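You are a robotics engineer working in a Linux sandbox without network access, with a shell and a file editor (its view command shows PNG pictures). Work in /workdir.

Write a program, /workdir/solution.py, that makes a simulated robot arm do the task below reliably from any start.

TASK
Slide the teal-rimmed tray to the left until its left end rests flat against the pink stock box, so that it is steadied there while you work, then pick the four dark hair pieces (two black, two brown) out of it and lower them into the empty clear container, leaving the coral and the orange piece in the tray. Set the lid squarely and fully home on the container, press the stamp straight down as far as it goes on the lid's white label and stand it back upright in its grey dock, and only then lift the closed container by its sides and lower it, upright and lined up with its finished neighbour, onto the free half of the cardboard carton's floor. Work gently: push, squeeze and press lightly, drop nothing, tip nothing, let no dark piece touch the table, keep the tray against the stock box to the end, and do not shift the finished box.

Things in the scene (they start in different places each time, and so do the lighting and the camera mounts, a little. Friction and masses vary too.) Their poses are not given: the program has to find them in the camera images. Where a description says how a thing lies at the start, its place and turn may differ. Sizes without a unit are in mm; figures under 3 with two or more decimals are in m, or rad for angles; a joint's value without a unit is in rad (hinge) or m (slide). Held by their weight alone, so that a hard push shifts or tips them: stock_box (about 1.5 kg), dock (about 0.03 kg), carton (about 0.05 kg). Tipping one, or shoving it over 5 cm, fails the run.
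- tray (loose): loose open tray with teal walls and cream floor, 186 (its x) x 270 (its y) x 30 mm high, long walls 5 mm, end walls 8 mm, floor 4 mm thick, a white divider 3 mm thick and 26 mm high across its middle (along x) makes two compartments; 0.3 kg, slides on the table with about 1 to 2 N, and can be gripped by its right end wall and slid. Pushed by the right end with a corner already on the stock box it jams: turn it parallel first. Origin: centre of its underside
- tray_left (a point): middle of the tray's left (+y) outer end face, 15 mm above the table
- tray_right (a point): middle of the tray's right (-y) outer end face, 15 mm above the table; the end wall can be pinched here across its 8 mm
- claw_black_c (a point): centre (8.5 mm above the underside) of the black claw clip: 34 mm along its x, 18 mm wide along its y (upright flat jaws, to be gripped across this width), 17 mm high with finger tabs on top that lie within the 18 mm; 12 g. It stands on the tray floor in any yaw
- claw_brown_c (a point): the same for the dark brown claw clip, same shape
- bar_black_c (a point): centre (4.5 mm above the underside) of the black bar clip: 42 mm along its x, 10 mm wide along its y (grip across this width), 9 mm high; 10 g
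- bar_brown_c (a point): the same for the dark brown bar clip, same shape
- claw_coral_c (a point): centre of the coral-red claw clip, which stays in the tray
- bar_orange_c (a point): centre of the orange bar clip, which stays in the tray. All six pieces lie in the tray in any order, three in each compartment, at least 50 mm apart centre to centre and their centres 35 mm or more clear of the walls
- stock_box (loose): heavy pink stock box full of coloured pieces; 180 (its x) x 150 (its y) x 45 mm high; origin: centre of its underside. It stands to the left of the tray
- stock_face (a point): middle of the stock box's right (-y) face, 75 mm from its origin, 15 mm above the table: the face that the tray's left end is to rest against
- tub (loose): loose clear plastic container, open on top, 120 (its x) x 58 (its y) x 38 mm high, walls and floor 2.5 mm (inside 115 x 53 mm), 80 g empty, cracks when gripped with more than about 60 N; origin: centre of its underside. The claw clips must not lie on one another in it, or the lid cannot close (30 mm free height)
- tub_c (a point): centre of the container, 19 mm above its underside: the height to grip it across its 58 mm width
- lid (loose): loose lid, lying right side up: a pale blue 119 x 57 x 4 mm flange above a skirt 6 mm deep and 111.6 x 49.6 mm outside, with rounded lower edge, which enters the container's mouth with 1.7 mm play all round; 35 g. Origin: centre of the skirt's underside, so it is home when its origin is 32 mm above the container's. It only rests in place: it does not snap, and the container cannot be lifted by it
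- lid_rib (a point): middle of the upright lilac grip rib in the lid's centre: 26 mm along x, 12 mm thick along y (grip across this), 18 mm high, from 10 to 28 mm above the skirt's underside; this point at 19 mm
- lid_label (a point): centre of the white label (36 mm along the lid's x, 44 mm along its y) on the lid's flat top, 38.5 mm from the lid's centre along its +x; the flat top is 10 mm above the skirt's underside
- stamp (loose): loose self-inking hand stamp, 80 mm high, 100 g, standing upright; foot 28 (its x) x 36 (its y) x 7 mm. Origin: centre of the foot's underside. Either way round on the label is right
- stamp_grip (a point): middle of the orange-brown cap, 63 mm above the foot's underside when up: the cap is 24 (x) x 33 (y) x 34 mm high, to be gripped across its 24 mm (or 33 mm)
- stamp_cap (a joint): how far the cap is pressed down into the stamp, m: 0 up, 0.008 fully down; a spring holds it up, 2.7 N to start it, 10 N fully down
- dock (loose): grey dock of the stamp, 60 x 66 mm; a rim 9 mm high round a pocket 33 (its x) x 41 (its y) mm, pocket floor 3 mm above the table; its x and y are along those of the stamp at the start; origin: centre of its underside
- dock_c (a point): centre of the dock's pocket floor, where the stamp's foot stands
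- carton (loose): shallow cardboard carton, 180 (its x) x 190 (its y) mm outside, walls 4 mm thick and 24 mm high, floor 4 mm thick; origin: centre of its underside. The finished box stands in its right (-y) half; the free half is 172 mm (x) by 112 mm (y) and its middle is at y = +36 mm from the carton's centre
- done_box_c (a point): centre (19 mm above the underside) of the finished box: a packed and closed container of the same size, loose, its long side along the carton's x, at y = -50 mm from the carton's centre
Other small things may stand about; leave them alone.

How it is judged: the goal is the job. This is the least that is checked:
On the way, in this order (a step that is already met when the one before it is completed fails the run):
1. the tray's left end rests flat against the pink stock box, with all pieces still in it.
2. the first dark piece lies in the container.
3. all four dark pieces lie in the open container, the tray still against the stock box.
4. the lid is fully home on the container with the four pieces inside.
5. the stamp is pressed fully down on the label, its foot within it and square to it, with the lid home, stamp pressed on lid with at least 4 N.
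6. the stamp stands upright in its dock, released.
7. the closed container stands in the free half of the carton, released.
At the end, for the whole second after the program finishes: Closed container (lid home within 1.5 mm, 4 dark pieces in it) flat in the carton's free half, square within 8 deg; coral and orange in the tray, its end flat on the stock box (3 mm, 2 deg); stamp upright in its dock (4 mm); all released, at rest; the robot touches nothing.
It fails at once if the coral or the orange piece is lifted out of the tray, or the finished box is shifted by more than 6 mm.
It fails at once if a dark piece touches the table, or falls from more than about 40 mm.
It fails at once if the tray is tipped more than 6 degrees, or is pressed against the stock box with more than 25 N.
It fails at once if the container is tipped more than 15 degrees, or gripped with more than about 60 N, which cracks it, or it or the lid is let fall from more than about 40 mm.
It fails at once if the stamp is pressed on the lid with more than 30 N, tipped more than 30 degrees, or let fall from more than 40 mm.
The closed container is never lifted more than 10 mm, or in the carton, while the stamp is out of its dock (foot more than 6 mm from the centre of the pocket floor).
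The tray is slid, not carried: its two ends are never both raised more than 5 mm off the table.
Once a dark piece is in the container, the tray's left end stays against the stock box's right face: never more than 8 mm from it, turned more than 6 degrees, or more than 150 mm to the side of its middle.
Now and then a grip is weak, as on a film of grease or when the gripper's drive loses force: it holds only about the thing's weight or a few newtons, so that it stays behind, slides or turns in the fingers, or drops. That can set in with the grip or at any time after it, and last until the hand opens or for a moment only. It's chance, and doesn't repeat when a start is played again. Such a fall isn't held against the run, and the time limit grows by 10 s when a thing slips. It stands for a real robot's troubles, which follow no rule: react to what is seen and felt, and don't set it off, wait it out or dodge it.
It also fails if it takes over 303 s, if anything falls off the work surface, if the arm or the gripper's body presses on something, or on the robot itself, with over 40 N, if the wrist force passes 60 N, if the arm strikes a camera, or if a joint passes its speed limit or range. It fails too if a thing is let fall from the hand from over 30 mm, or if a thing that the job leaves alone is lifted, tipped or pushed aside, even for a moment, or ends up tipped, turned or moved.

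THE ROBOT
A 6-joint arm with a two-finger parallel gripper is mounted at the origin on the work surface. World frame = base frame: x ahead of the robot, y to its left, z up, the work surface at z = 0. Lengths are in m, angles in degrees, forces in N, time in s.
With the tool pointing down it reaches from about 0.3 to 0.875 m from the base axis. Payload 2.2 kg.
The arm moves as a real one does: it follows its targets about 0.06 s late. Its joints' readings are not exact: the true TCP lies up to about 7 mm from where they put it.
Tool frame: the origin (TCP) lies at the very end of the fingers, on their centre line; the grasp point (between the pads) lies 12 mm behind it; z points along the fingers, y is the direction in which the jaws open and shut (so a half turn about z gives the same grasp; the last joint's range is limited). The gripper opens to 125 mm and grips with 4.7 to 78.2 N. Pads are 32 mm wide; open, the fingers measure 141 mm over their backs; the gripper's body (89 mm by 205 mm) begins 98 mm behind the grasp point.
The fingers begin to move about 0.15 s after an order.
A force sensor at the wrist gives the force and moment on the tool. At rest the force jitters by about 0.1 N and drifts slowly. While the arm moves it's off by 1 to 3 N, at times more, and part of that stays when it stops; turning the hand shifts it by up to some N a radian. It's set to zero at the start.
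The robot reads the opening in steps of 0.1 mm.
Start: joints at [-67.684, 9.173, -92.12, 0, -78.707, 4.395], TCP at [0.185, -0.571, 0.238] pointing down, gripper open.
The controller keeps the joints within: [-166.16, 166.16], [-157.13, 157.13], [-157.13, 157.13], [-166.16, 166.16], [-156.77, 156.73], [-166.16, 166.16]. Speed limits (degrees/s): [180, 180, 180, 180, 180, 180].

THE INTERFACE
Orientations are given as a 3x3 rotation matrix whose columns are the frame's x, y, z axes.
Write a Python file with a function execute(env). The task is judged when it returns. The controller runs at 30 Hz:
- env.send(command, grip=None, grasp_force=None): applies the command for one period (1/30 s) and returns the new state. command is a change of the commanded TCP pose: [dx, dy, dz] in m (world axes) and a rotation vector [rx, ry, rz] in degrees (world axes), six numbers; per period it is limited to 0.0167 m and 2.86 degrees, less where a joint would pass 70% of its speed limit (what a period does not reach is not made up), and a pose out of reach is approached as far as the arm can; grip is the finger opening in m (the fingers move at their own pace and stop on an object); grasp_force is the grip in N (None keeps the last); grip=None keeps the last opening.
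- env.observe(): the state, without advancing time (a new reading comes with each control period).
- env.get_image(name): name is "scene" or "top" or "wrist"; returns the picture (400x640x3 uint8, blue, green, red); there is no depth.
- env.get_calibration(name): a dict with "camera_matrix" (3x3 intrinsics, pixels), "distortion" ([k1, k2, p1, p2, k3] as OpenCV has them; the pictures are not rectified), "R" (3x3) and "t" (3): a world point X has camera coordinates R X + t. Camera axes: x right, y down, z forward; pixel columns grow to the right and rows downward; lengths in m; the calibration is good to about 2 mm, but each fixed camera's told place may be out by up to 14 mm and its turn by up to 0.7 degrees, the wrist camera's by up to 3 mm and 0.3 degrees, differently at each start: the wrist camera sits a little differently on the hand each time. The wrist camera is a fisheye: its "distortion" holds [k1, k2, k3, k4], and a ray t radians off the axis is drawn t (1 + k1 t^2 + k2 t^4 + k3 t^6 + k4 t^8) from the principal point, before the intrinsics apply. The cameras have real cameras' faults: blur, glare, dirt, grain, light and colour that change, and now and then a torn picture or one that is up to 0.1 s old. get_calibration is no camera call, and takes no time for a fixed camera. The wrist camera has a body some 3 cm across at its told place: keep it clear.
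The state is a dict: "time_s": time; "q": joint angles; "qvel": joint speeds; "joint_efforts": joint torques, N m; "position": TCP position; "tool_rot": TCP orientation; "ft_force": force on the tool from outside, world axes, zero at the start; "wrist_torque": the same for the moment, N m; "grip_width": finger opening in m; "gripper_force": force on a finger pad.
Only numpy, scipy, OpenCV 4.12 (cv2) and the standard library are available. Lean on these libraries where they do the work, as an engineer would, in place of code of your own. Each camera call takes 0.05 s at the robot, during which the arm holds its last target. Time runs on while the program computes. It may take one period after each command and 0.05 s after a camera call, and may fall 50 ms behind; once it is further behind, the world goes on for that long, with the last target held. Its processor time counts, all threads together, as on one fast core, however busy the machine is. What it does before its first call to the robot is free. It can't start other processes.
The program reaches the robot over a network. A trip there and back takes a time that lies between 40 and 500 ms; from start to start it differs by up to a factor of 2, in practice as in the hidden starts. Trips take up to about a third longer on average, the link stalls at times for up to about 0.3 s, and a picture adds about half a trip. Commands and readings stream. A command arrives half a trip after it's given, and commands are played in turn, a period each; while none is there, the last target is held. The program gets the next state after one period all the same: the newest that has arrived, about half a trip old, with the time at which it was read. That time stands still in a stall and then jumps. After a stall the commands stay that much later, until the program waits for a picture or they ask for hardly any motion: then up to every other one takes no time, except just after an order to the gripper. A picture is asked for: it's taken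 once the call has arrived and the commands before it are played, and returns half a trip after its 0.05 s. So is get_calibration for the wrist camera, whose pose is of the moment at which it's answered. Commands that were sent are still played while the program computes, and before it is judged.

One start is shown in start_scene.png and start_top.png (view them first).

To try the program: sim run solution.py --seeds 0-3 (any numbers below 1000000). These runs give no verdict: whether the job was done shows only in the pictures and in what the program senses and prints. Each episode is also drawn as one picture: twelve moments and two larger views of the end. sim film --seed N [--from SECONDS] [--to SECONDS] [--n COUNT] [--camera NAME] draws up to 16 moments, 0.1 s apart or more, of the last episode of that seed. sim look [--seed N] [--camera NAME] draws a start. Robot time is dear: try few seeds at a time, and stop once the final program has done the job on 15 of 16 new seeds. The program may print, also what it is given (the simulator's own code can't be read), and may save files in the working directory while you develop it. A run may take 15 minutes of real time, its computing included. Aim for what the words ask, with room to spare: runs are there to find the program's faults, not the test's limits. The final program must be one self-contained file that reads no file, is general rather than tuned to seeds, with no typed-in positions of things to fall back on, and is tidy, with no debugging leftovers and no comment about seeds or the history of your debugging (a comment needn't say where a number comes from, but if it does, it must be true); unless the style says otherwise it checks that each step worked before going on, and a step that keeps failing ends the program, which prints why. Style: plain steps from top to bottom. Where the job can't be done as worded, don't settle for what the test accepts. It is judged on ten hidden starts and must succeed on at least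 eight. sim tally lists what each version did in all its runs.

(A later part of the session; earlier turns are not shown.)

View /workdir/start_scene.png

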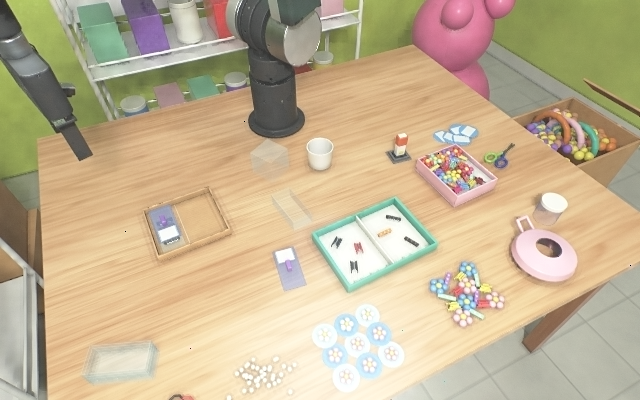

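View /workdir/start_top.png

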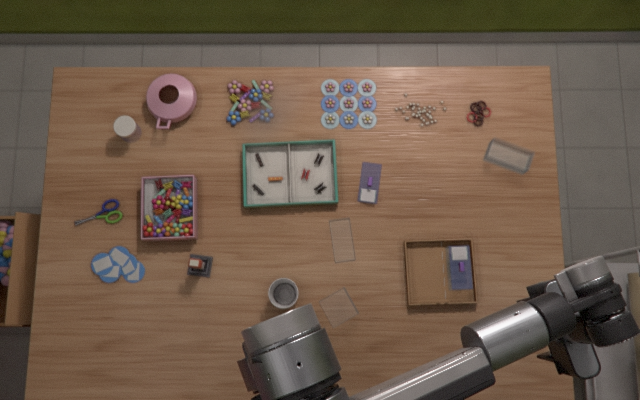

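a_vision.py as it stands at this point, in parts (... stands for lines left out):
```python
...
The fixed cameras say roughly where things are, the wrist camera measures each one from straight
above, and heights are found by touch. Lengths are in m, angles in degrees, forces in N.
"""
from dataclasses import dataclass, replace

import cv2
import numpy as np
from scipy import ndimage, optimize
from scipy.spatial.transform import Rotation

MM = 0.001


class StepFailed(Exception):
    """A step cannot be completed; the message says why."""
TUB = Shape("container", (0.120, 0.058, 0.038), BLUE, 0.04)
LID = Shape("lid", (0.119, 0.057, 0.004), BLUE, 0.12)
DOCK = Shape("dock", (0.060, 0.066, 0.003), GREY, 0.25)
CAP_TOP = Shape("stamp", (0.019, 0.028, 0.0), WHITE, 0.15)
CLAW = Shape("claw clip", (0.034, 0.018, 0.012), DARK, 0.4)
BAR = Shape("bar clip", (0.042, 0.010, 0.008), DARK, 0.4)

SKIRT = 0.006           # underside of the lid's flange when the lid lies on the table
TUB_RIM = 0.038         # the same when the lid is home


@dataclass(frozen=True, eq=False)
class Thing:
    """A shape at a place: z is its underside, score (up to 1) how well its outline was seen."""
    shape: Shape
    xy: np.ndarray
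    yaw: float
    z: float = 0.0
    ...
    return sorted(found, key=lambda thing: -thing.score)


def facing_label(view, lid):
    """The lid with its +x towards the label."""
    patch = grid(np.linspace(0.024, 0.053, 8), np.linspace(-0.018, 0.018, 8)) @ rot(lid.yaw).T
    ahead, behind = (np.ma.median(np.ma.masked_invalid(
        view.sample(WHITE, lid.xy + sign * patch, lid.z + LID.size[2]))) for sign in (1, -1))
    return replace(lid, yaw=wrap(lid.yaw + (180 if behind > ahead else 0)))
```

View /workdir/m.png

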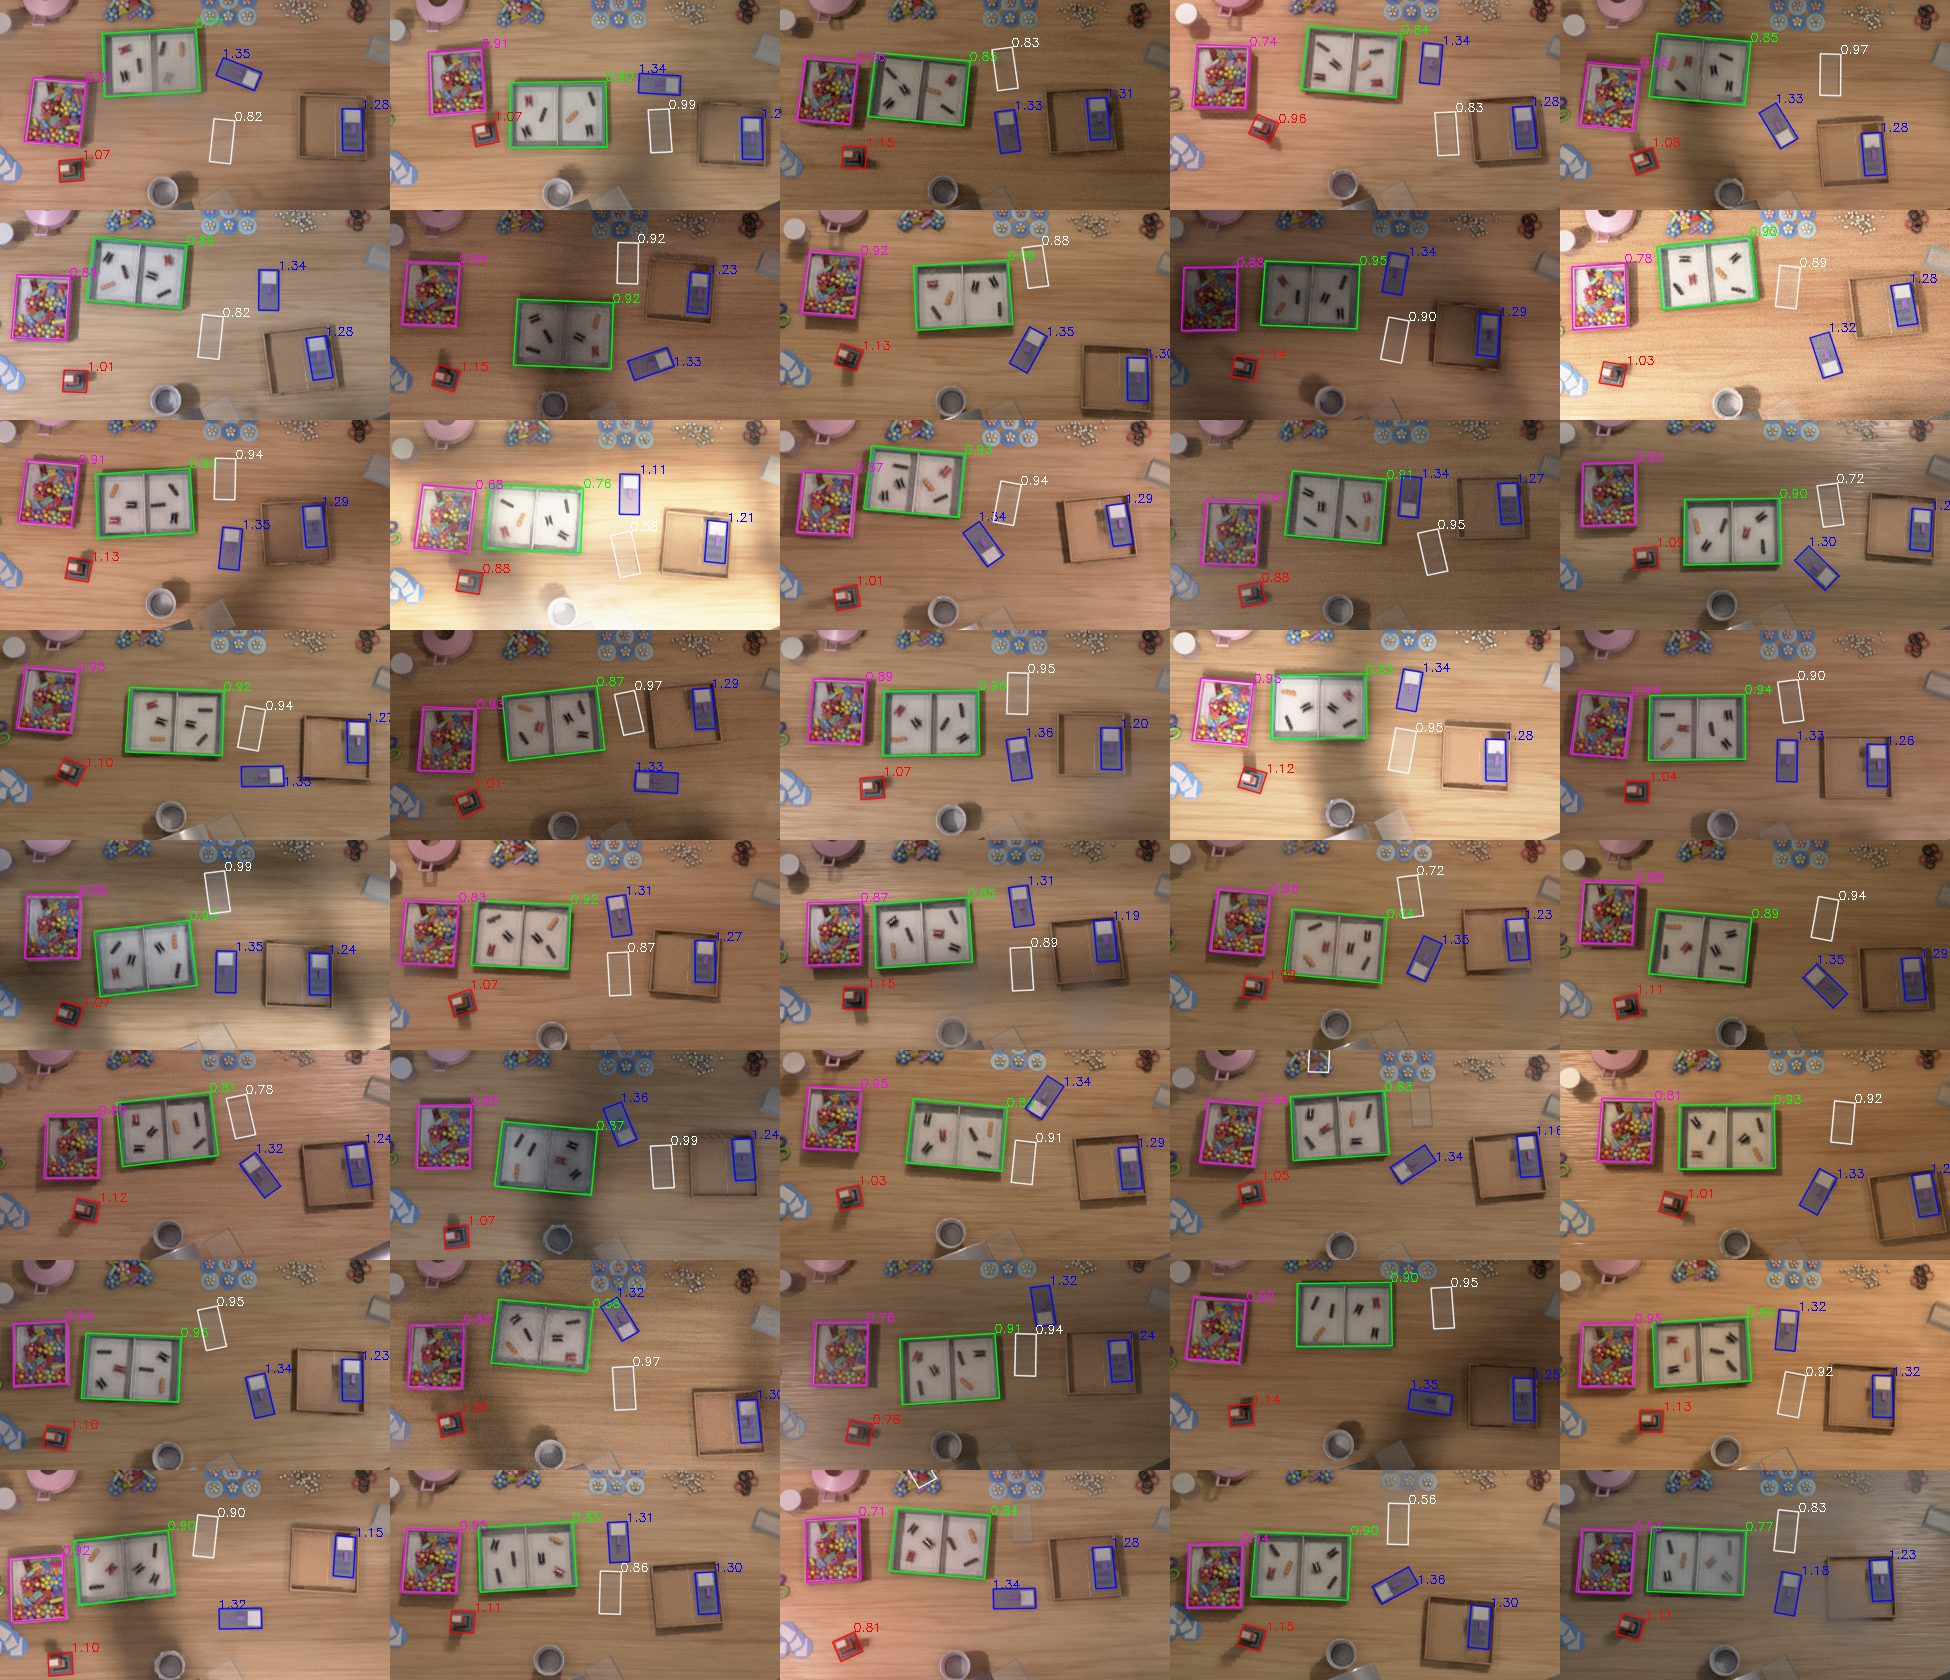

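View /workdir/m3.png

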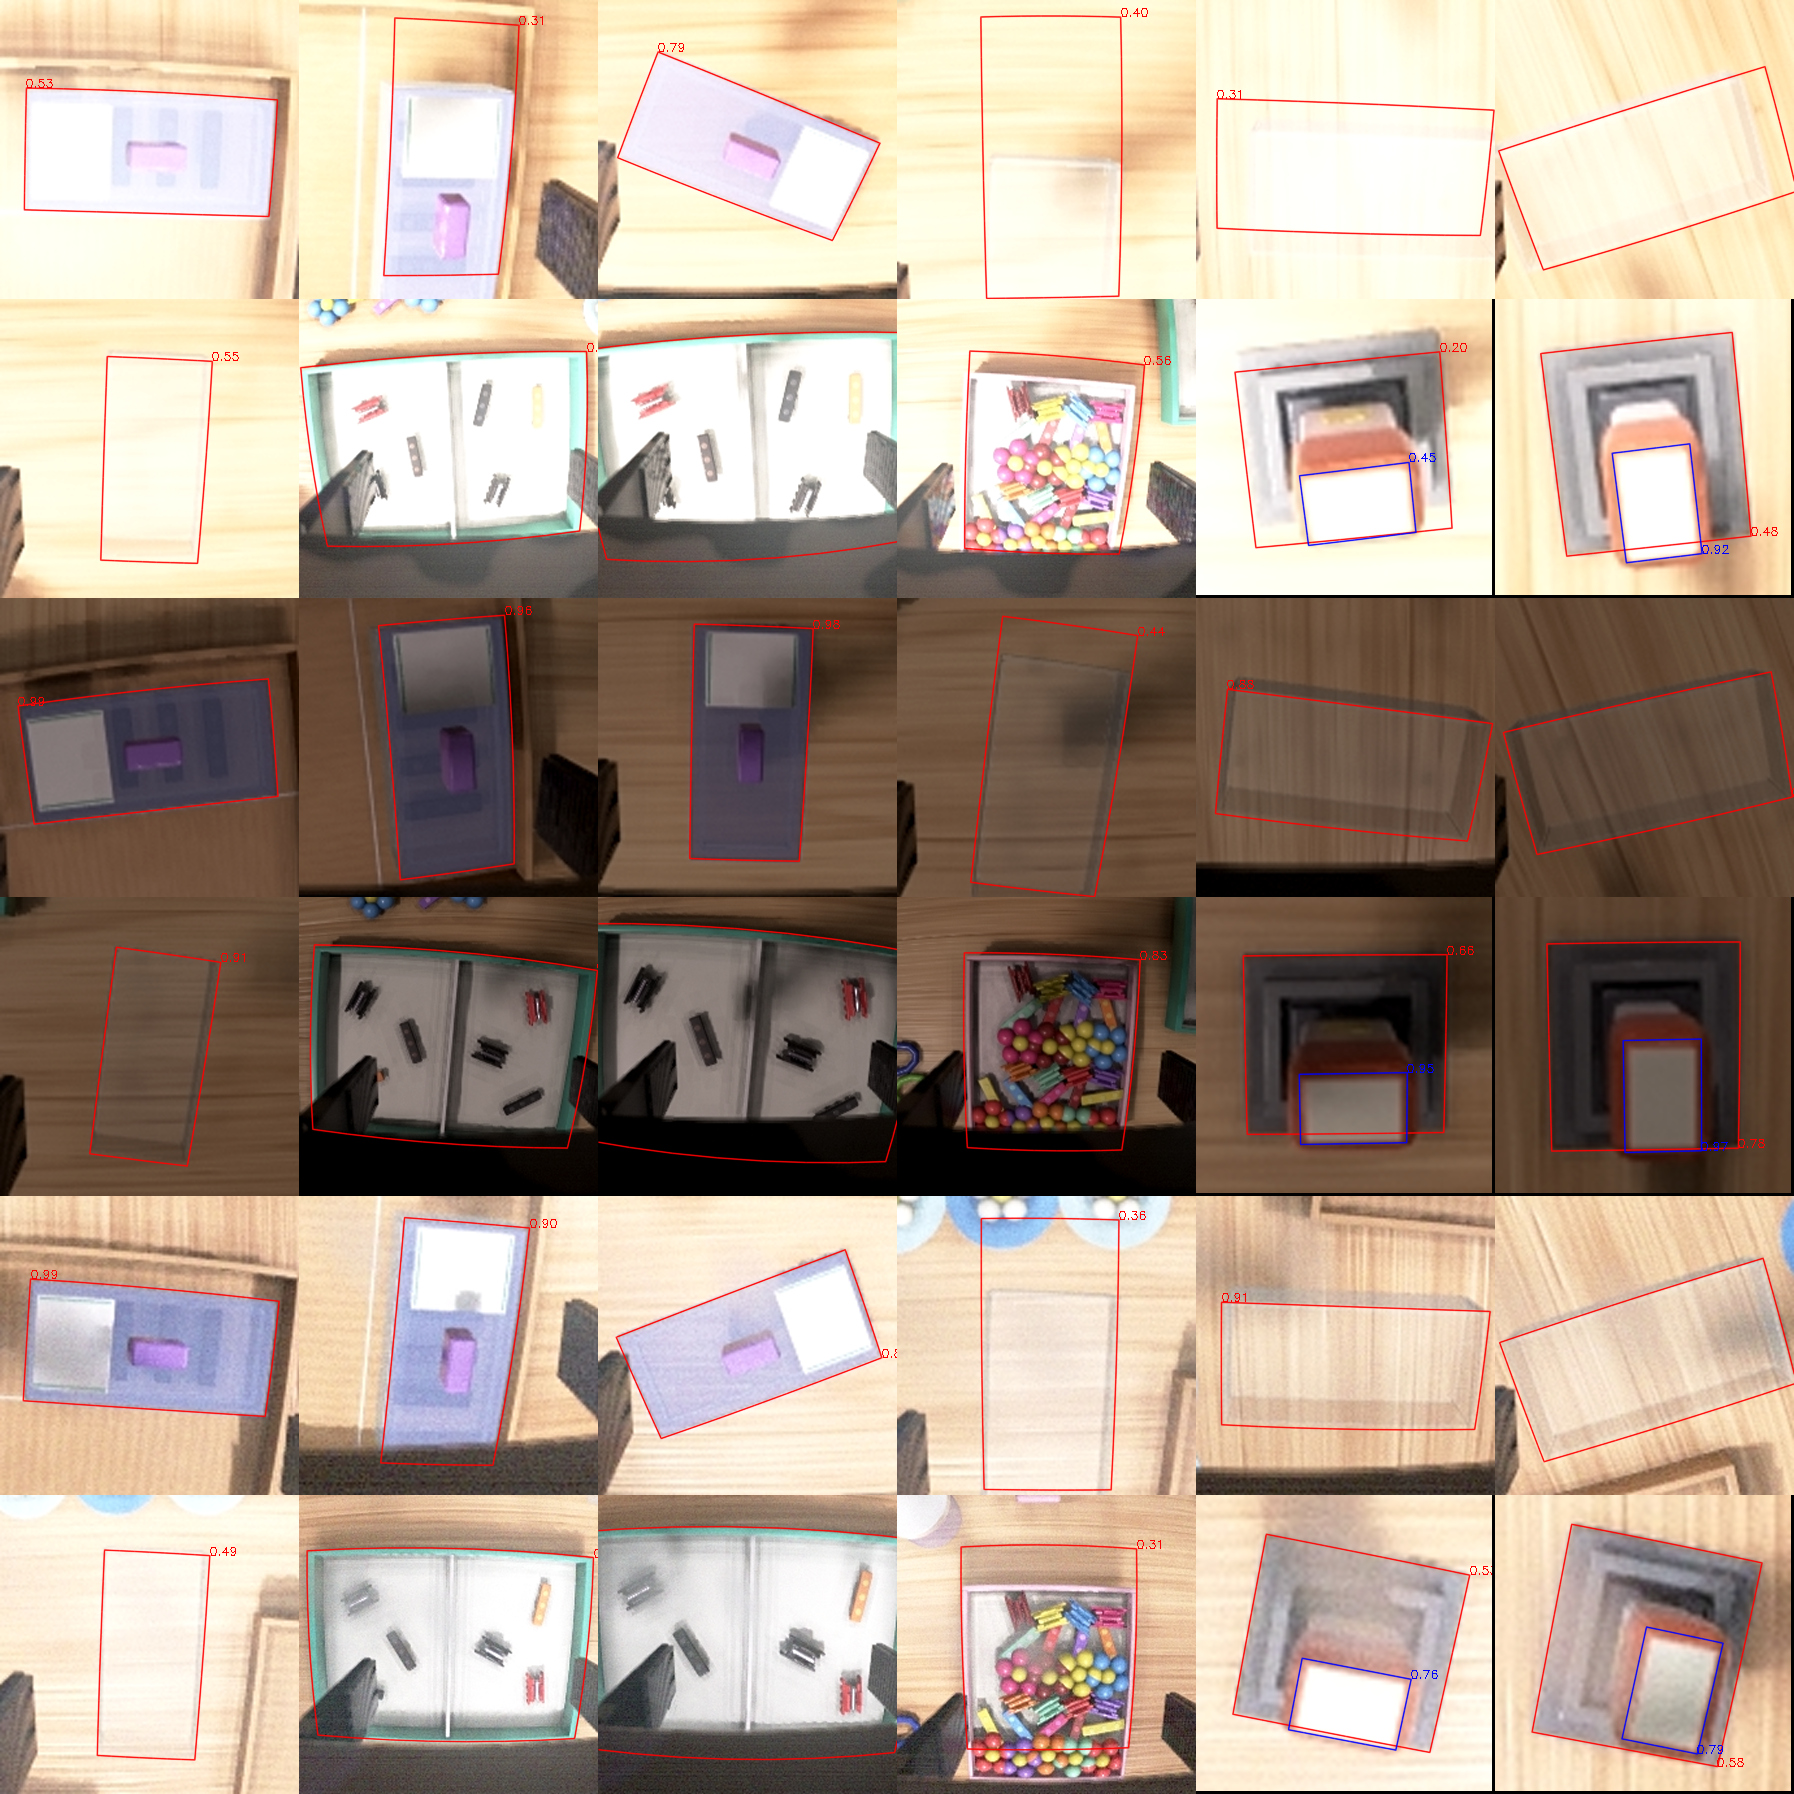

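```bash
cd /workdir; python3 - <<'E'
s=open('a_vision.py').read()
a=s.index('def spot(');b=s.index('def facing_label')
s=s[:a]+'''def patch(view, thing, colour, z, extent=0.7):
    """The visible values of a colour measure over a thing's footprint, scaled by extent."""
    ticks = np.linspace(-extent, extent, 21) / 2
    points = thing.xy + (grid(ticks, ticks) * thing.shape.size[:2]) @ rot(thing.yaw).T
    values = view.sample(colour, points, z)
    return values[np.isfinite(values)] if np.isfinite(values).any() else np.zeros(1)


def likeness(view, thing):
    """How well (-1 to 1) the inside of an outline suits its shape."""
    if thing.shape is TUB:      # nothing in it but the plain table
        return -np.tanh(np.std(patch(view, thing, BLUE, 0.02)) / 0.1)
    if thing.shape in (LID, DOCK):      # the lilac rib, or the stamp's cap
        colour, z = (PINK, 0.025) if thing.shape is LID else (RED, 0.065)
        middle = np.percentile(patch(view, thing, colour, z, 0.45), 92)
        return np.tanh((middle - np.median(patch(view, thing, colour, z, 2.0))) / 0.15)
    return 0.0


def candidates(view, shape, turn, known=()):
    """Likely places of a shape within the arm's reach, best first, clear of the known things."""
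    step = np.clip(0.55 / max(shape.size), 3, 7)
    found = search(view, shape, np.array([REACH[1] / 2, 0.0]), 0.72 * REACH[1],
                   np.arange(-turn, turn + 1, step), 0.0, 3 * MM, count=12)
    found = [replace(thing, score=thing.score + 0.5 * likeness(view, thing)) for thing in found
             if REACH[0] < np.linalg.norm(thing.xy) < REACH[1]
             and all(other.distance(thing.xy) > 0.02 for other in known)]
    return sorted(found, key=lambda thing: -thing.score)


'''+s[b:]
s=s.replace("    patch = grid(np.linspace(0.024","    label = grid(np.linspace(0.024").replace("sign * patch,","sign * label,")
s=s.replace("MM = 0.001\n","MM = 0.001\nREACH = (0.31, 0.86)\n")
s=s.replace('''SKIRT = 0.006           # underside of the lid's flange when the lid lies on the table
TUB_RIM = 0.038         # the same when the lid is home
''','''SKIRT = 0.006           # underside of the lid's flange when the lid lies on the table
TUB_RIM = 0.038         # the same when the lid is home
LID_TOP = 0.042
TUB_FLOOR = 0.0025
TRAY_FLOOR = 0.004
CARTON_FLOOR = 0.004
DOCK_FLOOR = 0.003
STAMP_HEIGHT = 0.080
''').replace("(0.019, 0.028, 0.0)","(0.0175, 0.026, 0.0)")
s+='''

def is_dark(view, piece):
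    """Whether a piece is black or brown rather than coral or orange."""
    def contrast(colour):
        inside, around = (np.median(patch(view, piece, colour, piece.z + 0.008, e)) for e in (0.9, 3))
        return inside - around
    return contrast(DARK) > max(0.12, 1.5 * contrast(RED))


def dark_pieces(view, centre, radius, z, count=1):
    """The dark pieces within radius of centre, clearest first."""
    found = [refine(view, piece, 0.0) for shape in (CLAW, BAR)
             for piece in search(view, shape, centre, radius, range(-90, 90, 6), z, 1.2 * MM, count)]
    kept = []
    for piece in sorted(found, key=lambda piece: -piece.score):
        if piece.score > 0.25 and all(other.distance(piece.xy) > 0.008 for other in kept):
            kept.append(piece)
    return [piece for piece in kept if is_dark(view, piece)]


def filled_stretches(view, tub):
    """The places along the container's x, a millimetre apart, at which something dark lies."""
    xs = np.arange(-56, 57) * MM
    points = tub.xy + grid(xs, np.arange(-20, 21, 2) * MM) @ rot(tub.yaw).T
    profile = np.percentile(view.sample(DARK, points, 0.010), 70, axis=1)
    profile = ndimage.white_tophat(np.nan_to_num(profile, nan=np.nanmin(profile)), 51)
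    return xs[profile > max(0.22, 0.5 * profile.max())]
'''
s+='''

# ---------------------------------------------------------------- the robot

RATE = 30
LOOK_HEIGHT = 0.10      # of the fingertips: clear of everything on the table
HAND_ROW = 262          # the hand fills the wrist picture from this row down
DOWN = np.array([0.0, 0.0, -1.0])


def bearing(xy):
    return np.degrees(np.arctan2(xy[1], xy[0]))


class Robot:
    """The arm with its tool pointing down. position and yaw are the commanded ones."""

    def __init__(self, env):
        self.env = env
        self.lens = env.get_calibration("wrist")
        self.state = env.observe()
        self.recent = deque([self.state], maxlen=6)
        self.opening, self.squeeze = 0.125, 10.0
        self.held_width = self.lost_at = None
        self.touches = []
        tool, camera = np.array(self.state["tool_rot"]), np.array(self.lens["R"]).T
        self.camera_turn = tool.T @ camera
        self.camera_place = tool.T @ (-camera @ self.lens["t"] - self.state["position"])
        # Before its first move the arm rests off its target, so the target is read after one.
        self.adopt_pose()
        self.move(z=self.position[2] + 0.01)
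        self.wait(1.0)
        self.adopt_pose()

    def mean(self, key):
        return np.mean([state[key] for state in self.recent], axis=0)

    def adopt_pose(self):
        self.position = self.mean("position")
        ahead = bearing(self.position)
        self.yaw = ahead + wrap(bearing(self.mean("tool_rot")[:, 0]) - ahead)

    def step(self, shift=(0.0, 0.0, 0.0), turn=0.0):
        self.state = self.env.send([*shift, 0.0, 0.0, turn], self.opening, self.squeeze)
        self.position = self.position + shift
        self.yaw += turn
        if self.state["time_s"] > self.recent[-1]["time_s"]:
            self.recent.append(self.state)
        if self.held_width and self.state["grip_width"] < self.held_width - 4 * MM:
            self.held_width, self.lost_at = None, np.array(self.recent[0]["position"][:2])

    def wait(self, seconds, until=lambda: False):
        for _ in range(int(seconds * RATE)):
            self.step()
            if until():
                return True
        return False

    def settle(self):
        """Wait until the readings show the arm at rest at its target."""
        def errors():
            return [np.linalg.norm(state["position"] - self.position) for state in self.recent]
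        if not self.wait(1.3, lambda: max(errors()) < 0.8 * MM) and min(errors()) > 2 * MM:
            self.adopt_pose()

    def move(self, xy=None, z=None, yaw=None, speed=0.3):
        """A straight, smooth move at a mean speed; what is not given stays as it is."""
        goal = np.append(self.position[:2] if xy is None else xy, self.position[2] if z is None else z)
        shift, turn = goal - self.position, 0.0 if yaw is None else yaw - self.yaw
        length, swing = np.linalg.norm(shift), bearing(goal) - bearing(self.position)
        if length < 0.05 * MM and abs(turn) < 0.05:
            return
        seconds = max(0.4, 2.6 * np.sqrt(length), length / speed, abs(turn) / 52, abs(turn - swing) / 65)
        ramp = np.minimum(np.linspace(0, 1, int(seconds * RATE) + 2), 0.36) / 0.36
        pace = np.sin(np.minimum(ramp, ramp[::-1]) * np.pi / 2)[1:-1] ** 2
        for share in pace / pace.sum():
            self.step(shift * share, turn * share)

    def nearest_yaw(self, xy, yaw):
        """Of the two hand yaws that give this grip, the nearer one that the wrist can reach."""
        options = wrap(yaw, 180) + np.array([-180, 0, 180])
        options = options[np.abs(options - bearing(xy)) < 150]
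        return options[np.argmin(np.abs(options - self.yaw))]

    def feel(self, direction, distance, force=1.5, lead=0.7 * MM, rest=None):
        """Creep along until something pushes back; False if nothing does within distance.

        The target never runs more than lead ahead of the reported place. That bounds the force on
        a rigid thing (about 10 N a millimetre) however late the readings come.
        """
        self.settle()
        rest = self.mean("ft_force") if rest is None else rest
        start, sent = self.mean("position"), 0.0
        for tick in range(int(RATE * (2 + distance / lead))):
            gone = (self.state["position"] - start) @ direction
            if min((rest - self.recent[i]["ft_force"]) @ direction for i in (-1, -2)) > force:
                self.step(direction * (gone - sent))
                return True
            if gone > distance:
                break
            advance = np.clip(gone + lead - sent, 0, lead / 7 * min(1, (tick + 1) / 6))
            self.step(direction * advance)
            sent += advance
        return False

    def touch_down(self, z, doubt, force=1.5, lead=0.7 * MM):
        """Lower until contact near fingertip height z; the height of the contact, or None."""
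        self.move(z=min(z + doubt, self.position[2]), speed=0.07)
        if self.feel(DOWN, self.position[2] - z + doubt, force, lead):
            return self.position[2]
        return None

    def touch_level(self, height, doubt):
        """Touch a surface of known height to learn where the table is; False if it is not there."""
        z = self.touch_down(self.table(self.position[:2]) + height, doubt)
        if z is not None:
            self.touches.append([*self.position[:2], z - height])
        return z is not None

    def table(self, xy):
        """The height that the arm reports for the table at xy, from the touches made nearby."""
        if not self.touches:
            return 0.0
        touches = np.array(self.touches)
        weights = (np.linalg.norm(touches[:, :2] - xy, axis=1) + 0.02) ** -3
        return np.average(touches[:, 2], weights=weights)

    def close_on(self, width, force):
        """Close gently on a thing of about this width; whether one is held."""
        self.settle()
        self.squeeze = force
        while self.opening > max(width - 8 * MM, 0):
            self.opening = max(self.opening - 1.5 * MM, 0.0)
            self.step()
        self.opening = 0.0
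        self.wait(0.4)
        self.wait(1.2, lambda: self.state["gripper_force"] > 0.5 * force
                  and np.ptp([state["grip_width"] for state in self.recent]) < 0.25 * MM)
        self.lost_at = self.position[:2]
        found = self.state["grip_width"]
        self.held_width = found if abs(found - width) < 3 * MM else None
        return self.holding()

    def holding(self):
        self.settle()
        return self.held_width is not None

    def open_to(self, opening):
        self.held_width = None
        for self.opening in np.linspace(self.state["grip_width"], opening, 6):
            self.step()
        self.wait(1.2, lambda: abs(self.state["grip_width"] - opening) < 0.6 * MM)

    def rise(self):
        self.move(z=LOOK_HEIGHT, speed=0.12)

    def look(self, frames=1):
        """A wrist picture with the hand masked out."""
        self.settle()
        image = np.median([self.env.get_image("wrist") for _ in range(frames)], axis=0)
        tool, tip = Rotation.from_matrix(self.mean("tool_rot")).as_matrix(), self.mean("position")
        R = (tool @ self.camera_turn).T
        view = View(image, dict(self.lens, R=R, t=-R @ (tip + tool @ self.camera_place)), True)
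        hidden = np.zeros(image.shape[:2], np.uint8)
        hidden[HAND_ROW:] = 1
        for side in (1, -1):
            across = side * (self.state["grip_width"] / 2 + np.array([-0.002, 0.013]))
            finger = np.array(list(product((-0.019, 0.019), across, (0.002, -0.1))))
            pixels = view.project(tip + finger @ tool.T).astype(np.int32)
            cv2.fillConvexPoly(hidden, cv2.convexHull(pixels), 1)
        view.log[hidden > 0] = np.nan
        return view

    def look_down_on(self, xy, yaw=None, frames=1):
        """A wrist picture with the camera straight above xy."""
        yaw = self.yaw if yaw is None else yaw
        tip = xy - rot(yaw) @ (self.camera_place[:2] * (1, -1))
        tip *= np.clip(np.linalg.norm(tip), REACH[0] + 0.02, REACH[1]) / np.linalg.norm(tip)
        if self.position[2] < LOOK_HEIGHT:
            self.rise()
        self.move(tip, LOOK_HEIGHT, yaw)
        return self.look(frames)


# ---------------------------------------------------------------- finding things

CLEAR = 0.45            # the least score of an outline that is believed


def locate(robot, guess, radius=0.045, turn=10, yaw=None):
    """Measure a thing with the wrist camera until two views agree; None if they never do."""
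    fits = []
    for tried, offset in enumerate(([0, 0], [0.01, 0], [0, 0.06], [0, -0.06], [-0.07, 0], [-0.04, 0.1])):
        eye = guess.xy + rot(robot.yaw if yaw is None else yaw) @ offset
        view = robot.look_down_on(eye, yaw, frames=2 if guess.shape is TUB else 1)
        fit = measure(view, guess, radius, turn)
        if fit.score < CLEAR:
            if tried >= 3 and not fits:
                break
            continue
        if guess.shape is LID:
            fit = facing_label(view, fit)
        for other in fits:
            twist = wrap(other.yaw - fit.yaw, 360 if guess.shape is LID else 180)
            if np.linalg.norm(other.xy - fit.xy) < 1.5 * MM and abs(twist) < 2:
                return replace(fit, xy=(fit.xy + other.xy) / 2, yaw=fit.yaw + twist / 2)
        fits.append(fit)
        guess = replace(guess, xy=fit.xy)
    return None


def relocate(robot, thing, radius=0.03, turn=15):
    found = locate(robot, thing, radius, turn)
    if found is None:
        raise StepFailed(f"the {thing.shape.name} cannot be seen where it should be")
    return found


def find(robot, fixed_views, shape, turn, known, yaw):
    """Try the fixed cameras' best candidates until the wrist camera confirms one."""
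    for view in fixed_views:
        for guess in candidates(view, shape, turn, known)[:2]:
            found = locate(robot, guess, yaw=yaw)
            if found is not None:
                return found
    raise StepFailed(f"the {shape.name} was not found")


def sight_lid(robot, guess, radius, turn, yaw=None):
    """One look for a lid whose height is not known."""
    view = robot.look_down_on(guess.xy, yaw)
    fits = [measure(view, replace(guess, z=z), radius, turn) for z in (SKIRT, 0.022, TUB_RIM)]
    return max(fits, key=lambda fit: fit.score)


def calibrate_camera(robot, box):
    """Correct the camera's place on the hand, so that a thing stays put when the hand turns."""
    rows, places, heights = [], [], []
    for yaw in bearing(box.xy) + np.array([-45, 35, 115, 75, -5, -85]):
        fit = measure(robot.look_down_on(box.xy, yaw), box, 0.02, 4)
        if fit.score > CLEAR:
            rows.append(np.hstack([np.eye(2), rot(yaw) * (1, -1)]))
            places.append(fit.xy)
            heights.append(fit.z)
        for three in combinations(range(len(rows)), 3):
            A, b = np.vstack([rows[i] for i in three]), np.hstack([places[i] for i in three])
            solution = np.linalg.lstsq(A, b, rcond=None)[0]
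            if np.abs(A @ solution - b).max() < 0.7 * MM:
                robot.camera_place -= [*solution[2:], TUB_RIM - np.median(heights)]
                return replace(box, xy=solution[:2], yaw=wrap(box.yaw, 180), z=TUB_RIM)
    raise StepFailed("the wrist camera's views of the finished box do not agree")


def find_finished_box(robot, fixed_views):
    """Of the two lids, the finished box's is the one that lies high."""
    for view in fixed_views:
        lids = candidates(view, LID, 90)[:3]
        lids[:2] = sorted(lids[:2], key=lambda lid: np.linalg.norm(lid.xy - robot.position[:2]))
        for guess in lids:
            fit = sight_lid(robot, guess, 0.06, 10, bearing(guess.xy) - 45)
            if fit.score > CLEAR and fit.z > (SKIRT + TUB_RIM) / 2:
                return fit
    raise StepFailed("the finished box was not found")


def touch_rim(robot, tub):
    """Touch the container's long walls from above, which gives the table's height there."""
    robot.opening = TUB.size[1] - 0.0105
    robot.move(tub.xy, TUB_RIM + 0.02, robot.nearest_yaw(tub.xy, tub.yaw))
    if not robot.touch_level(TUB_RIM, 9 * MM):
        raise StepFailed("the container's rim was not felt where it was seen")
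    robot.rise()


# ---------------------------------------------------------------- the tray

FLUSH = (TRAY.size[1] + STOCK.size[1]) / 2      # centre to centre when the tray rests on the box
HANDLE = (0.0, -TRAY.size[1] / 2 + 0.004)       # middle of the tray's right end wall


def plan_slide(tray, stock, obstacles):
    """Tray poses that lead to just short of the stock box, parallel to it, past the obstacles."""
    start = np.append(stock.local(tray.xy), tray.yaw - stock.yaw)
    end = -FLUSH - 5 * MM

    def pose(p):
        return replace(tray, xy=stock.point(*p[:2]), yaw=stock.yaw + p[2])

    def cost(path):
        total = 0.02 * abs(path[-1][0])
        for a, b in zip([start, *path], path):
            rim = np.array([pose(p).outline()[0] for p in np.linspace(a, b, 7)])
            total += sum(max(0, 0.02 - other.distance(rim).min()) ** 2 for other in obstacles) * 50
            total += max(0, 4 * MM - stock.distance(rim).min()) * 10 + 0.1 * MM
        return total

    paths = []
    for side in np.arange(-3, 4) * 0.015:
        last = (side, end, 0)
        paths.append([last])
        for first, second in combinations_with_replacement(np.linspace(start[1], end, 4)[:3], 2):
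            paths.append([(side, second, 0), last])
            paths.append([(start[0], first, start[2]), (side, second, 0), last])
    return [pose(p) for p in min(paths, key=cost)]


def slide_tray(robot, tray, stock, obstacles):
    for _ in range(4):
        path = plan_slide(tray, stock, obstacles)
        handle = tray.point(*HANDLE)
        robot.opening = 0.019
        robot.move(handle, 0.055, tray.yaw)
        robot.move(z=robot.table(handle) + 0.013, speed=0.05)
        if robot.close_on(0.008, 15):
            robot.move(z=robot.position[2] + 0.8 * MM)
            for pose in path:
                robot.move(pose.point(*HANDLE), yaw=pose.yaw, speed=0.06)
            robot.feel(np.append(rot(stock.yaw)[:, 1], 0), 8 * MM, force=3.0)
        robot.open_to(0.019)

        view = robot.look_down_on(stock.point(0, -0.13), stock.yaw)
        stock = measure(view, stock, 0.012, 3)
        tray = measure(view, replace(path[-1], z=tray.z), 0.12, 15)
        gap = -stock.local(tray.point(0, TRAY.size[1] / 2))[1] - STOCK.size[1] / 2
        twist = tray.yaw - stock.yaw
        print(f"tray: {gap / MM:.1f} mm from the stock box, turned {twist:.1f} degrees")
        if (min(tray.score, stock.score) > CLEAR and gap < 1.8 * MM and abs(twist) < 1.0
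                and abs(stock.local(tray.xy)[0]) < 0.06):
            return tray
        tray, stock = relocate(robot, tray, 0.1), relocate(robot, stock)
    raise StepFailed("the tray does not come to rest flat against the stock box")


# ---------------------------------------------------------------- the pieces

SLOTS = {CLAW: (-0.0355, 0.0355), BAR: (-0.0105, 0.0105)}   # crosswise, a finger's room apart
FINGER = 0.008
PIECE_GRIP = 1.5 * MM   # fingertips above a held piece's underside
PIECE_CARRY = 0.050


def pieces_in_tray(robot, tray):
    view = robot.look_down_on(tray.xy, robot.nearest_yaw(tray.xy, tray.yaw))
    return [piece for piece in dark_pieces(view, tray.xy, 0.15, TRAY_FLOOR, count=8)
            if tray.distance(piece.xy) < -0.008]


def free_slot(shape, filled):
    """Where along the container a piece and the fingers round it overlap least with the others."""
    reach = shape.size[1] / 2 + FINGER
    xs = np.arange(-0.0525 + reach, 0.0526 - reach, 0.5 * MM)
    overlap = np.sum(np.abs(xs[:, None] - filled) < reach, axis=1) * MM
    return xs[np.argmin(overlap + 0.1 * np.abs(xs[:, None] - SLOTS[shape]).min(axis=1))]


def pick_piece(robot, guess):
    """Lift a dark piece; the piece as measured, or None if it did not come up."""
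    robot.opening = guess.shape.size[1] + 0.011
    view = robot.look_down_on(guess.xy, robot.nearest_yaw(guess.xy, guess.yaw))
    found = dark_pieces(view, guess.xy, 0.012, guess.z)
    piece = found[0] if found and found[0].score > 0.7 * guess.score else guess
    robot.opening = wide = piece.shape.size[1] + 0.011
    robot.move(piece.xy, 0.085, robot.nearest_yaw(piece.xy, piece.yaw))
    nearest = np.linalg.norm(np.array(robot.touches)[:, :2] - piece.xy, axis=1).min()
    if robot.touch_level(piece.z, 1.5 * MM + 0.012 * nearest):
        robot.move(z=robot.position[2] + PIECE_GRIP)
        if robot.close_on(piece.shape.size[1], 8):
            robot.move(z=robot.table(piece.xy) + PIECE_CARRY, speed=0.06)
            if robot.holding():
                return piece
    robot.open_to(wide)
    return None


def place_piece(robot, piece, tub, filled):
    """Lower the held piece to the container's floor and let go; whether it stayed in the hand."""
    for _ in range(3):
        spot, table = tub.point(free_slot(piece.shape, filled), 0), robot.table(tub.xy)
        robot.move(spot, table + PIECE_CARRY, robot.nearest_yaw(spot, tub.yaw + 90), speed=0.2)
        robot.move(z=table + TUB_RIM + 4 * MM)
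        if not robot.holding():
            return False
        if not robot.feel(DOWN, 5 * MM, force=2.5, lead=2 * MM):
            robot.move(z=table + 0.023)
            landed = robot.feel(DOWN, 0.015, force=2.5, lead=2 * MM)
            if not landed:
                robot.feel(DOWN, 5 * MM)
            robot.open_to(robot.state["grip_width"] + 3.5 * MM)
            return True
        tub = relocate(robot, tub)
    raise StepFailed("a piece keeps catching on the container's rim")


def pack_pieces(robot, tray, tub):
    waiting = pieces_in_tray(robot, tray)
    packed, filled = 0, np.empty(0)
    for _ in range(10):
        if not waiting:
            waiting = pieces_in_tray(robot, tray)
            if not waiting:
                break
        # The claw clips go in first, at the two ends, so that they cannot lie on anything.
        waiting.sort(key=lambda piece: piece.shape is CLAW)
        piece = pick_piece(robot, waiting.pop())
        if piece is None:
            print("pieces: one did not come up")
            waiting = []
            continue
        placed = place_piece(robot, piece, tub, filled)

        view = robot.look_down_on(tub.xy)
        if np.linalg.norm(measure(view, tub, 0.012, 6).xy - tub.xy) > 1.5 * MM:
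            tub = locate(robot, tub, 0.02) or tub
        before, filled = filled, filled_stretches(view, tub)
        if placed or len(filled) > len(before) + 5:
            packed += 1
            print(f"pieces: {packed} in the container, covering {len(filled)} mm of its length")
        else:
            print("pieces: one slipped out on the way")
            view = robot.look_down_on(robot.lost_at)
            waiting = [replace(stray, z=0.0) for stray in dark_pieces(view, robot.lost_at, 0.1, 0.0, 4)
                       if min(tray.distance(stray.xy), tub.distance(stray.xy)) > 0][:1]
    if waiting or packed < 4:
        raise StepFailed(f"only {packed} of the four dark pieces could be put in the container")
    return tub


# ---------------------------------------------------------------- the lid

RIB = 0.012
LID_GRIP = 2 * MM       # fingertips above the held lid's top


def pick_lid(robot, lid, tub):
    """Lift the lid by its rib; the hand's yaw for setting it down, or None if it did not come up."""
    # Where the wrist's range allows, the label goes to the far end, like the finished box's.
    yaw = bearing(lid.xy) + wrap(lid.yaw - bearing(lid.xy))
    if abs(yaw - bearing(lid.xy)) > 160:
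        yaw = robot.nearest_yaw(lid.xy, yaw)
    robot.opening = RIB + 0.016
    robot.move(lid.xy, 0.085, yaw)
    on_table = lid.z < SKIRT + 0.01
    top = robot.table(lid.xy) + LID.size[2] + (SKIRT if on_table else lid.z)
    if robot.touch_down(top, (5 if on_table else 10) * MM) is not None:
        robot.move(z=robot.position[2] + LID_GRIP)
        if robot.close_on(RIB, 12):
            robot.move(z=robot.table(tub.xy) + LID_TOP + 0.022, speed=0.06)
            if robot.holding():
                return wrap(tub.yaw, 180)
    robot.open_to(RIB + 0.016)
    return None


def close_container(robot, lid, tub):
    for attempt in range(4):
        yaw = pick_lid(robot, lid, tub)
        if yaw is not None:
            if attempt and tub.distance(lid.xy) < 0.04:
                robot.rise()
                tub = locate(robot, tub, 0.03, 15, yaw + 90) or tub
            home = robot.table(tub.xy) + LID_TOP
            robot.move(tub.xy, yaw=yaw, speed=0.15)
            if robot.holding():
                robot.move(z=home + LID_GRIP + SKIRT + 3 * MM, speed=0.03)
                robot.feel(DOWN, SKIRT + 5 * MM, force=3.0)
                robot.open_to(RIB + 0.016)
                # The open fingers press the lid home either side of the rib, and feel its height.
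                felt = robot.feel(DOWN, 0.012, force=3.0)
                proud = robot.position[2] - home
                print(f"lid: its top is {proud / MM:.1f} mm above home")
                if felt and abs(proud) < 1.0 * MM:
                    return relocate(robot, Thing(LID, tub.xy, tub.yaw, TUB_RIM))
        print("lid: not home, looking for it again")
        last = robot.lost_at if robot.state["grip_width"] < RIB else robot.position[:2]
        lid = relocate(robot, sight_lid(robot, replace(lid, xy=last), 0.09, 90))
    raise StepFailed("the lid does not go home on the container")


# ---------------------------------------------------------------- the stamp

CAP = 0.024
CAP_TRAVEL = 0.008
STAMP_GRIP = 0.051      # fingertips above the held stamp's foot
STAMP_CARRY = 0.075     # the foot clears the lid's rib and the stock box
LABEL = (0.0385, 0.0)


def sight_stamp(robot, base, xy, z):
    """The stamp, standing on the dock or the lid at height z; None if it is not there."""
    view = robot.look_down_on(xy, robot.nearest_yaw(xy, base.yaw + 90))
    stamp = measure(view, Thing(CAP_TOP, xy, base.yaw, z + STAMP_HEIGHT), 0.03, 90, 2 * MM)
    return stamp if stamp.score > CLEAR else None


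def grip_stamp(robot, foot):
    robot.open_to(CAP + 0.016)
    robot.move(z=foot + STAMP_GRIP, speed=0.06)
    return robot.close_on(CAP, 25)


def carry_stamp(robot, stamp, foot, xy, yaw):
    """Take the stamp from where it stands and lower it at xy until it touches; whether it did."""
    robot.opening = CAP + 0.016
    robot.move(stamp.xy, yaw=robot.nearest_yaw(stamp.xy, stamp.yaw + 90))
    return grip_stamp(robot, foot) and move_stamp(robot, xy, yaw)
'''
s=s[:s.index('def sight_stamp')]+'''def sight_stamp(robot, xy, z, radius=0.03):
    """The stamp standing upright near xy, its foot at height z; None if it is not there."""
    robot.move(z=max(robot.position[2], z + STAMP_HEIGHT + 0.017), speed=0.12)
    view = robot.look_down_on(xy, height=z + STAMP_HEIGHT + 0.017)
    stamp = measure(view, Thing(CAP_TOP, xy, 0.0, z + STAMP_HEIGHT), radius, 90, 2 * MM)
    return replace(stamp, z=z) if stamp.score > CLEAR else None


def grip_stamp(robot, foot):
    """Grip the cap of the stamp that stands under the hand with its foot at this height."""
    robot.open_to(CAP + 0.016)
    robot.move(z=robot.table(robot.position[:2]) + foot + STAMP_GRIP, speed=0.06)
    return robot.close_on(CAP, 25)


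def fetch_stamp(robot, xy, lid):
    """Find the stamp near xy and grip it; the hand's place and yaw."""
    for _ in range(3):
        stamp = sight_stamp(robot, xy, LID_TOP if lid.distance(xy) < 0 else DOCK_FLOOR, 0.06)
        if stamp is not None:
            robot.opening = CAP + 0.016
            robot.move(stamp.xy, yaw=robot.nearest_yaw(stamp.xy, stamp.yaw + 90))
            if grip_stamp(robot, stamp.z):
                return stamp
            robot.open_to(CAP + 0.016)
    raise StepFailed("the stamp is not standing where it can be gripped")


def stand_stamp(robot, xy, yaw, z, lid):
    """Carry the held stamp to xy and lower it until its foot touches; the force before it did."""
    for _ in range(3):
        robot.move(z=STAMP_CARRY + STAMP_GRIP, speed=0.06)
        if robot.holding():
            robot.move(xy, yaw=robot.nearest_yaw(xy, yaw + 90), speed=0.2)
        if robot.holding():
            robot.move(z=robot.table(xy) + z + STAMP_GRIP + 0.018, speed=0.05)
            robot.settle()
            rest = robot.mean("ft_force")
            if robot.feel(DOWN, 0.028, force=2.0, lead=2.5 * MM) and robot.holding():
                return rest
        print("stamp: it slipped out of the fingers")
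        place = robot.position[:2] if robot.holding() else robot.lost_at
        robot.open_to(CAP + 0.016)
        fetch_stamp(robot, place, lid)
    raise StepFailed("the stamp keeps slipping out of the fingers")


def press_stamp(robot, lid):
    rest = stand_stamp(robot, lid.point(*LABEL), lid.yaw, LID_TOP, lid)
    for _ in range(3):
        top = robot.position[2]
        # The spring takes 10 N fully down, so more than that means that the cap is at its stop.
        robot.feel(DOWN, 4 * MM, force=7.5, lead=1.8 * MM, rest=rest)
        if robot.feel(DOWN, 7 * MM, force=13.5, lead=0.6 * MM, rest=rest):
            robot.wait(0.5)
            travel, force = top - robot.position[2], (robot.mean("ft_force") - rest)[2]
            print(f"stamp: pressed {travel / MM:.1f} mm with {force:.1f} N")
            if travel > CAP_TRAVEL - 2 * MM:
                robot.move(z=top, speed=0.02)
                return
        print("stamp: the press did not reach the stop, gripping it anew")
        robot.move(z=robot.position[2] + CAP_TRAVEL, speed=0.02)
        grip_stamp(robot, LID_TOP)
    raise StepFailed("the stamp cannot be pressed fully down")


def dock_stamp(robot, home, lid):
    for _ in range(3):
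        stand_stamp(robot, home.xy, home.yaw, DOCK_FLOOR, lid)
        robot.open_to(CAP + 0.016)
        stamp = sight_stamp(robot, home.xy, DOCK_FLOOR)
        if stamp is not None:
            off = np.linalg.norm(stamp.xy - home.xy)
            print(f"stamp: stands {off / MM:.1f} mm from where it stood")
            if off < 2.8 * MM and abs(wrap(stamp.yaw - home.yaw, 180)) < 7:
                return
        fetch_stamp(robot, home.xy, lid)
    raise StepFailed("the stamp does not stand in its dock")


# ---------------------------------------------------------------- the carton

BOX_GRIP = 0.007        # fingertips above the held container's underside
BOX_CARRY = 0.038       # its underside clears the carton's wall
NEXT_PLACE = (0.0, 0.086)       # middle of the free half, from the finished box


def carton_container(robot, lid, finished):
    goal, wide = finished.point(*NEXT_PLACE), TUB.size[1] + 0.012
    for _ in range(4):
        floor = CARTON_FLOOR if np.linalg.norm(lid.xy - goal) < 0.04 else 0.0
        robot.opening = wide
        robot.move(lid.xy, LOOK_HEIGHT, robot.nearest_yaw(lid.xy, lid.yaw))
        robot.move(z=robot.table(lid.xy) + floor + BOX_GRIP, speed=0.06)
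        if robot.close_on(TUB.size[1], 18):
            robot.move(z=robot.table(lid.xy) + BOX_CARRY + BOX_GRIP, speed=0.04)
            if carried_level(robot):
                robot.move(goal, yaw=robot.nearest_yaw(goal, finished.yaw), speed=0.12)
                floor = CARTON_FLOOR
            if robot.holding():
                robot.feel(DOWN, BOX_CARRY - floor - 8 * MM, force=3.0, lead=2.5 * MM) or robot.feel(
                    DOWN, 0.012, force=2.5)
        place = robot.position[:2] if robot.holding() else robot.lost_at
        robot.open_to(wide)
        lid = relocate(robot, Thing(LID, place, robot.yaw, TUB_RIM + floor), 0.06, 30)
        off, twist = finished.local(lid.xy) - NEXT_PLACE, wrap(lid.yaw - finished.yaw, 180)
        print(f"container: {np.linalg.norm(off) / MM:.1f} mm and {twist:.1f} degrees from its place")
        if np.linalg.norm(off) < 6 * MM and abs(twist) < 3:
            return
    raise StepFailed("the container does not stand in its place in the carton")


def carried_level(robot):
    """Whether the lid shows where it would if the container had come up without slipping."""
    expected = Thing(LID, robot.position[:2], robot.yaw, TUB_RIM + BOX_CARRY)
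    seen = refine(robot.look(), expected)
    print("carried", seen.score, seen.z - expected.z, expected.local(seen.xy))
    return robot.holding()


# ---------------------------------------------------------------- the job

def do_job(env):
    fixed_views = [View(np.median([env.get_image(name) for _ in range(3)], axis=0),
                        env.get_calibration(name)) for name in ("top", "scene")]
    robot = Robot(env)

    # 1. Find everything.
    finished = calibrate_camera(robot, find_finished_box(robot, fixed_views))
    lid = replace(find(robot, fixed_views, LID, 90, [finished], yaw=45), z=SKIRT)
    tub = find(robot, fixed_views, TUB, 30, [finished, lid], yaw=0)
    touch_rim(robot, tub)
    dock = find(robot, fixed_views, DOCK, 45, [finished, lid, tub], yaw=0)
    stock = find(robot, fixed_views, STOCK, 18, [], yaw=0)
    tray = find(robot, fixed_views, TRAY, 18, [], yaw=0)

    # 2. Slide the tray against the stock box.
    tray = slide_tray(robot, tray, stock, [dock, tub, lid])

    # 3. Move the dark pieces into the container.
    tub = pack_pieces(robot, tray, tub)

    # 4. Set the lid on it.
    lid = close_container(robot, lid, tub)

    # 5. Stamp the label, and stand the stamp back in its dock.
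    home = fetch_stamp(robot, dock.xy, lid)
    press_stamp(robot, lid)
    dock_stamp(robot, home, lid)

    # 6. Put the container in the carton.
    carton_container(robot, lid, finished)


def execute(env):
    try:
        do_job(env)
        print("Done.")
    except StepFailed as failure:
        print(f"Stopped: {failure}.")
'''
s=s.replace("from dataclasses import dataclass, replace\n","from collections import deque\nfrom dataclasses import dataclass, replace\nfrom itertools import combinations, combinations_with_replacement, product\n")
s=s.replace("def look_down_on(self, xy, yaw=None, frames=1):","def look_down_on(self, xy, yaw=None, frames=1, height=LOOK_HEIGHT):").replace("self.move(tip, LOOK_HEIGHT, yaw)","self.move(tip, height, yaw)")
open('solution.py','w').write(s)
E
cat > rec.txt <<'E'

# ======== development recorder (not part of the solution)
import pickle as _pk, builtins as _b, traceback as _tb
_D=dict(log=[],views=[],ev=[]); _E=[None]
def _t(): return _D['log'][-1][1]['time_s'] if _D['log'] else 0
def print(*a): _b.print('%6.1f'%_t(),*a)
_vi=View.__init__
def _init(self,image,cal,fisheye=False):
    _vi(self,image,cal,fisheye); self.rec=dict(t=_t(),im=image.astype(np.uint8),cal=cal,fish=fisheye,fits=[]); _D['views'].append(self.rec)
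View.__init__=_init
_rf=refine
def refine(view,thing,*a,**k):
    r=_rf(view,thing,*a,**k); view.rec['fits'].append((r.shape.name,r.xy,r.yaw,r.z,float(r.score))); return r
_st=Robot.step
def _step(self,*a,**k):
    _st(self,*a,**k); _D['log'].append((np.r_[self.position,self.yaw,self.opening,self.squeeze,self.held_width or 0],self.state)); _E[0]=self
Robot.step=_step
def _wrap(n):
    f=globals()[n]
    def g(*a,**k):
        _D['ev'].append((_t(),n)); return f(*a,**k)
    globals()[n]=g
for _n in 'calibrate_camera find touch_rim slide_tray pack_pieces pick_piece place_piece close_container fetch_stamp press_stamp dock_stamp carton_container'.split(): _wrap(_n)
_ex=execute
def execute(env):
    try: _ex(env)
    except Exception: _b.print(_tb.format_exc())
    finally:
        key='%05d'%(abs(_D['views'][0]['cal']['t'][0]*1e8)%1e5)
        _b.print('KEY',key,'cam',(_E[0].camera_place*1e3).round(1),'touch',(np.array(_E[0].touches)*1e3).round(1).tolist())
        _pk.dump(_D,open(f'd/r{key}.pkl','wb'))
E
cat > go.sh <<'E'
cat solution.py rec.txt $2 > dev.py; sim run dev.py --seeds $1
E
time sh go.sh 5
```

```text
seed 5: ran (130.82 s, 2.92 s of it while the program computed)
  peaks (forces smoothed over 0.04 s; joint_speed as a share of its limit): {'wrist_N': 7.47, 'joint_speed': 0.5}
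  printed:
      55.7 tray: 6.4 mm from the stock box, turned 0.1 degrees
      75.9 tray: 6.4 mm from the stock box, turned 0.0 degrees
     100.8 tray: 6.0 mm from the stock box, turned 0.2 degrees
     120.1 tray: 6.5 mm from the stock box, turned 0.1 degrees
     128.9 Stopped: the tray does not come to rest flat against the stock box.
    KEY 53481 cam [  64.8  -21.3 -205.9] touch [[439.9, -82.5, -3.5]]
seed 5 drawn, picture: /workdir/pics/film_5_5.png
1 run

real	1m57.723s
user	0m0.035s
sys	0m0.014s
```

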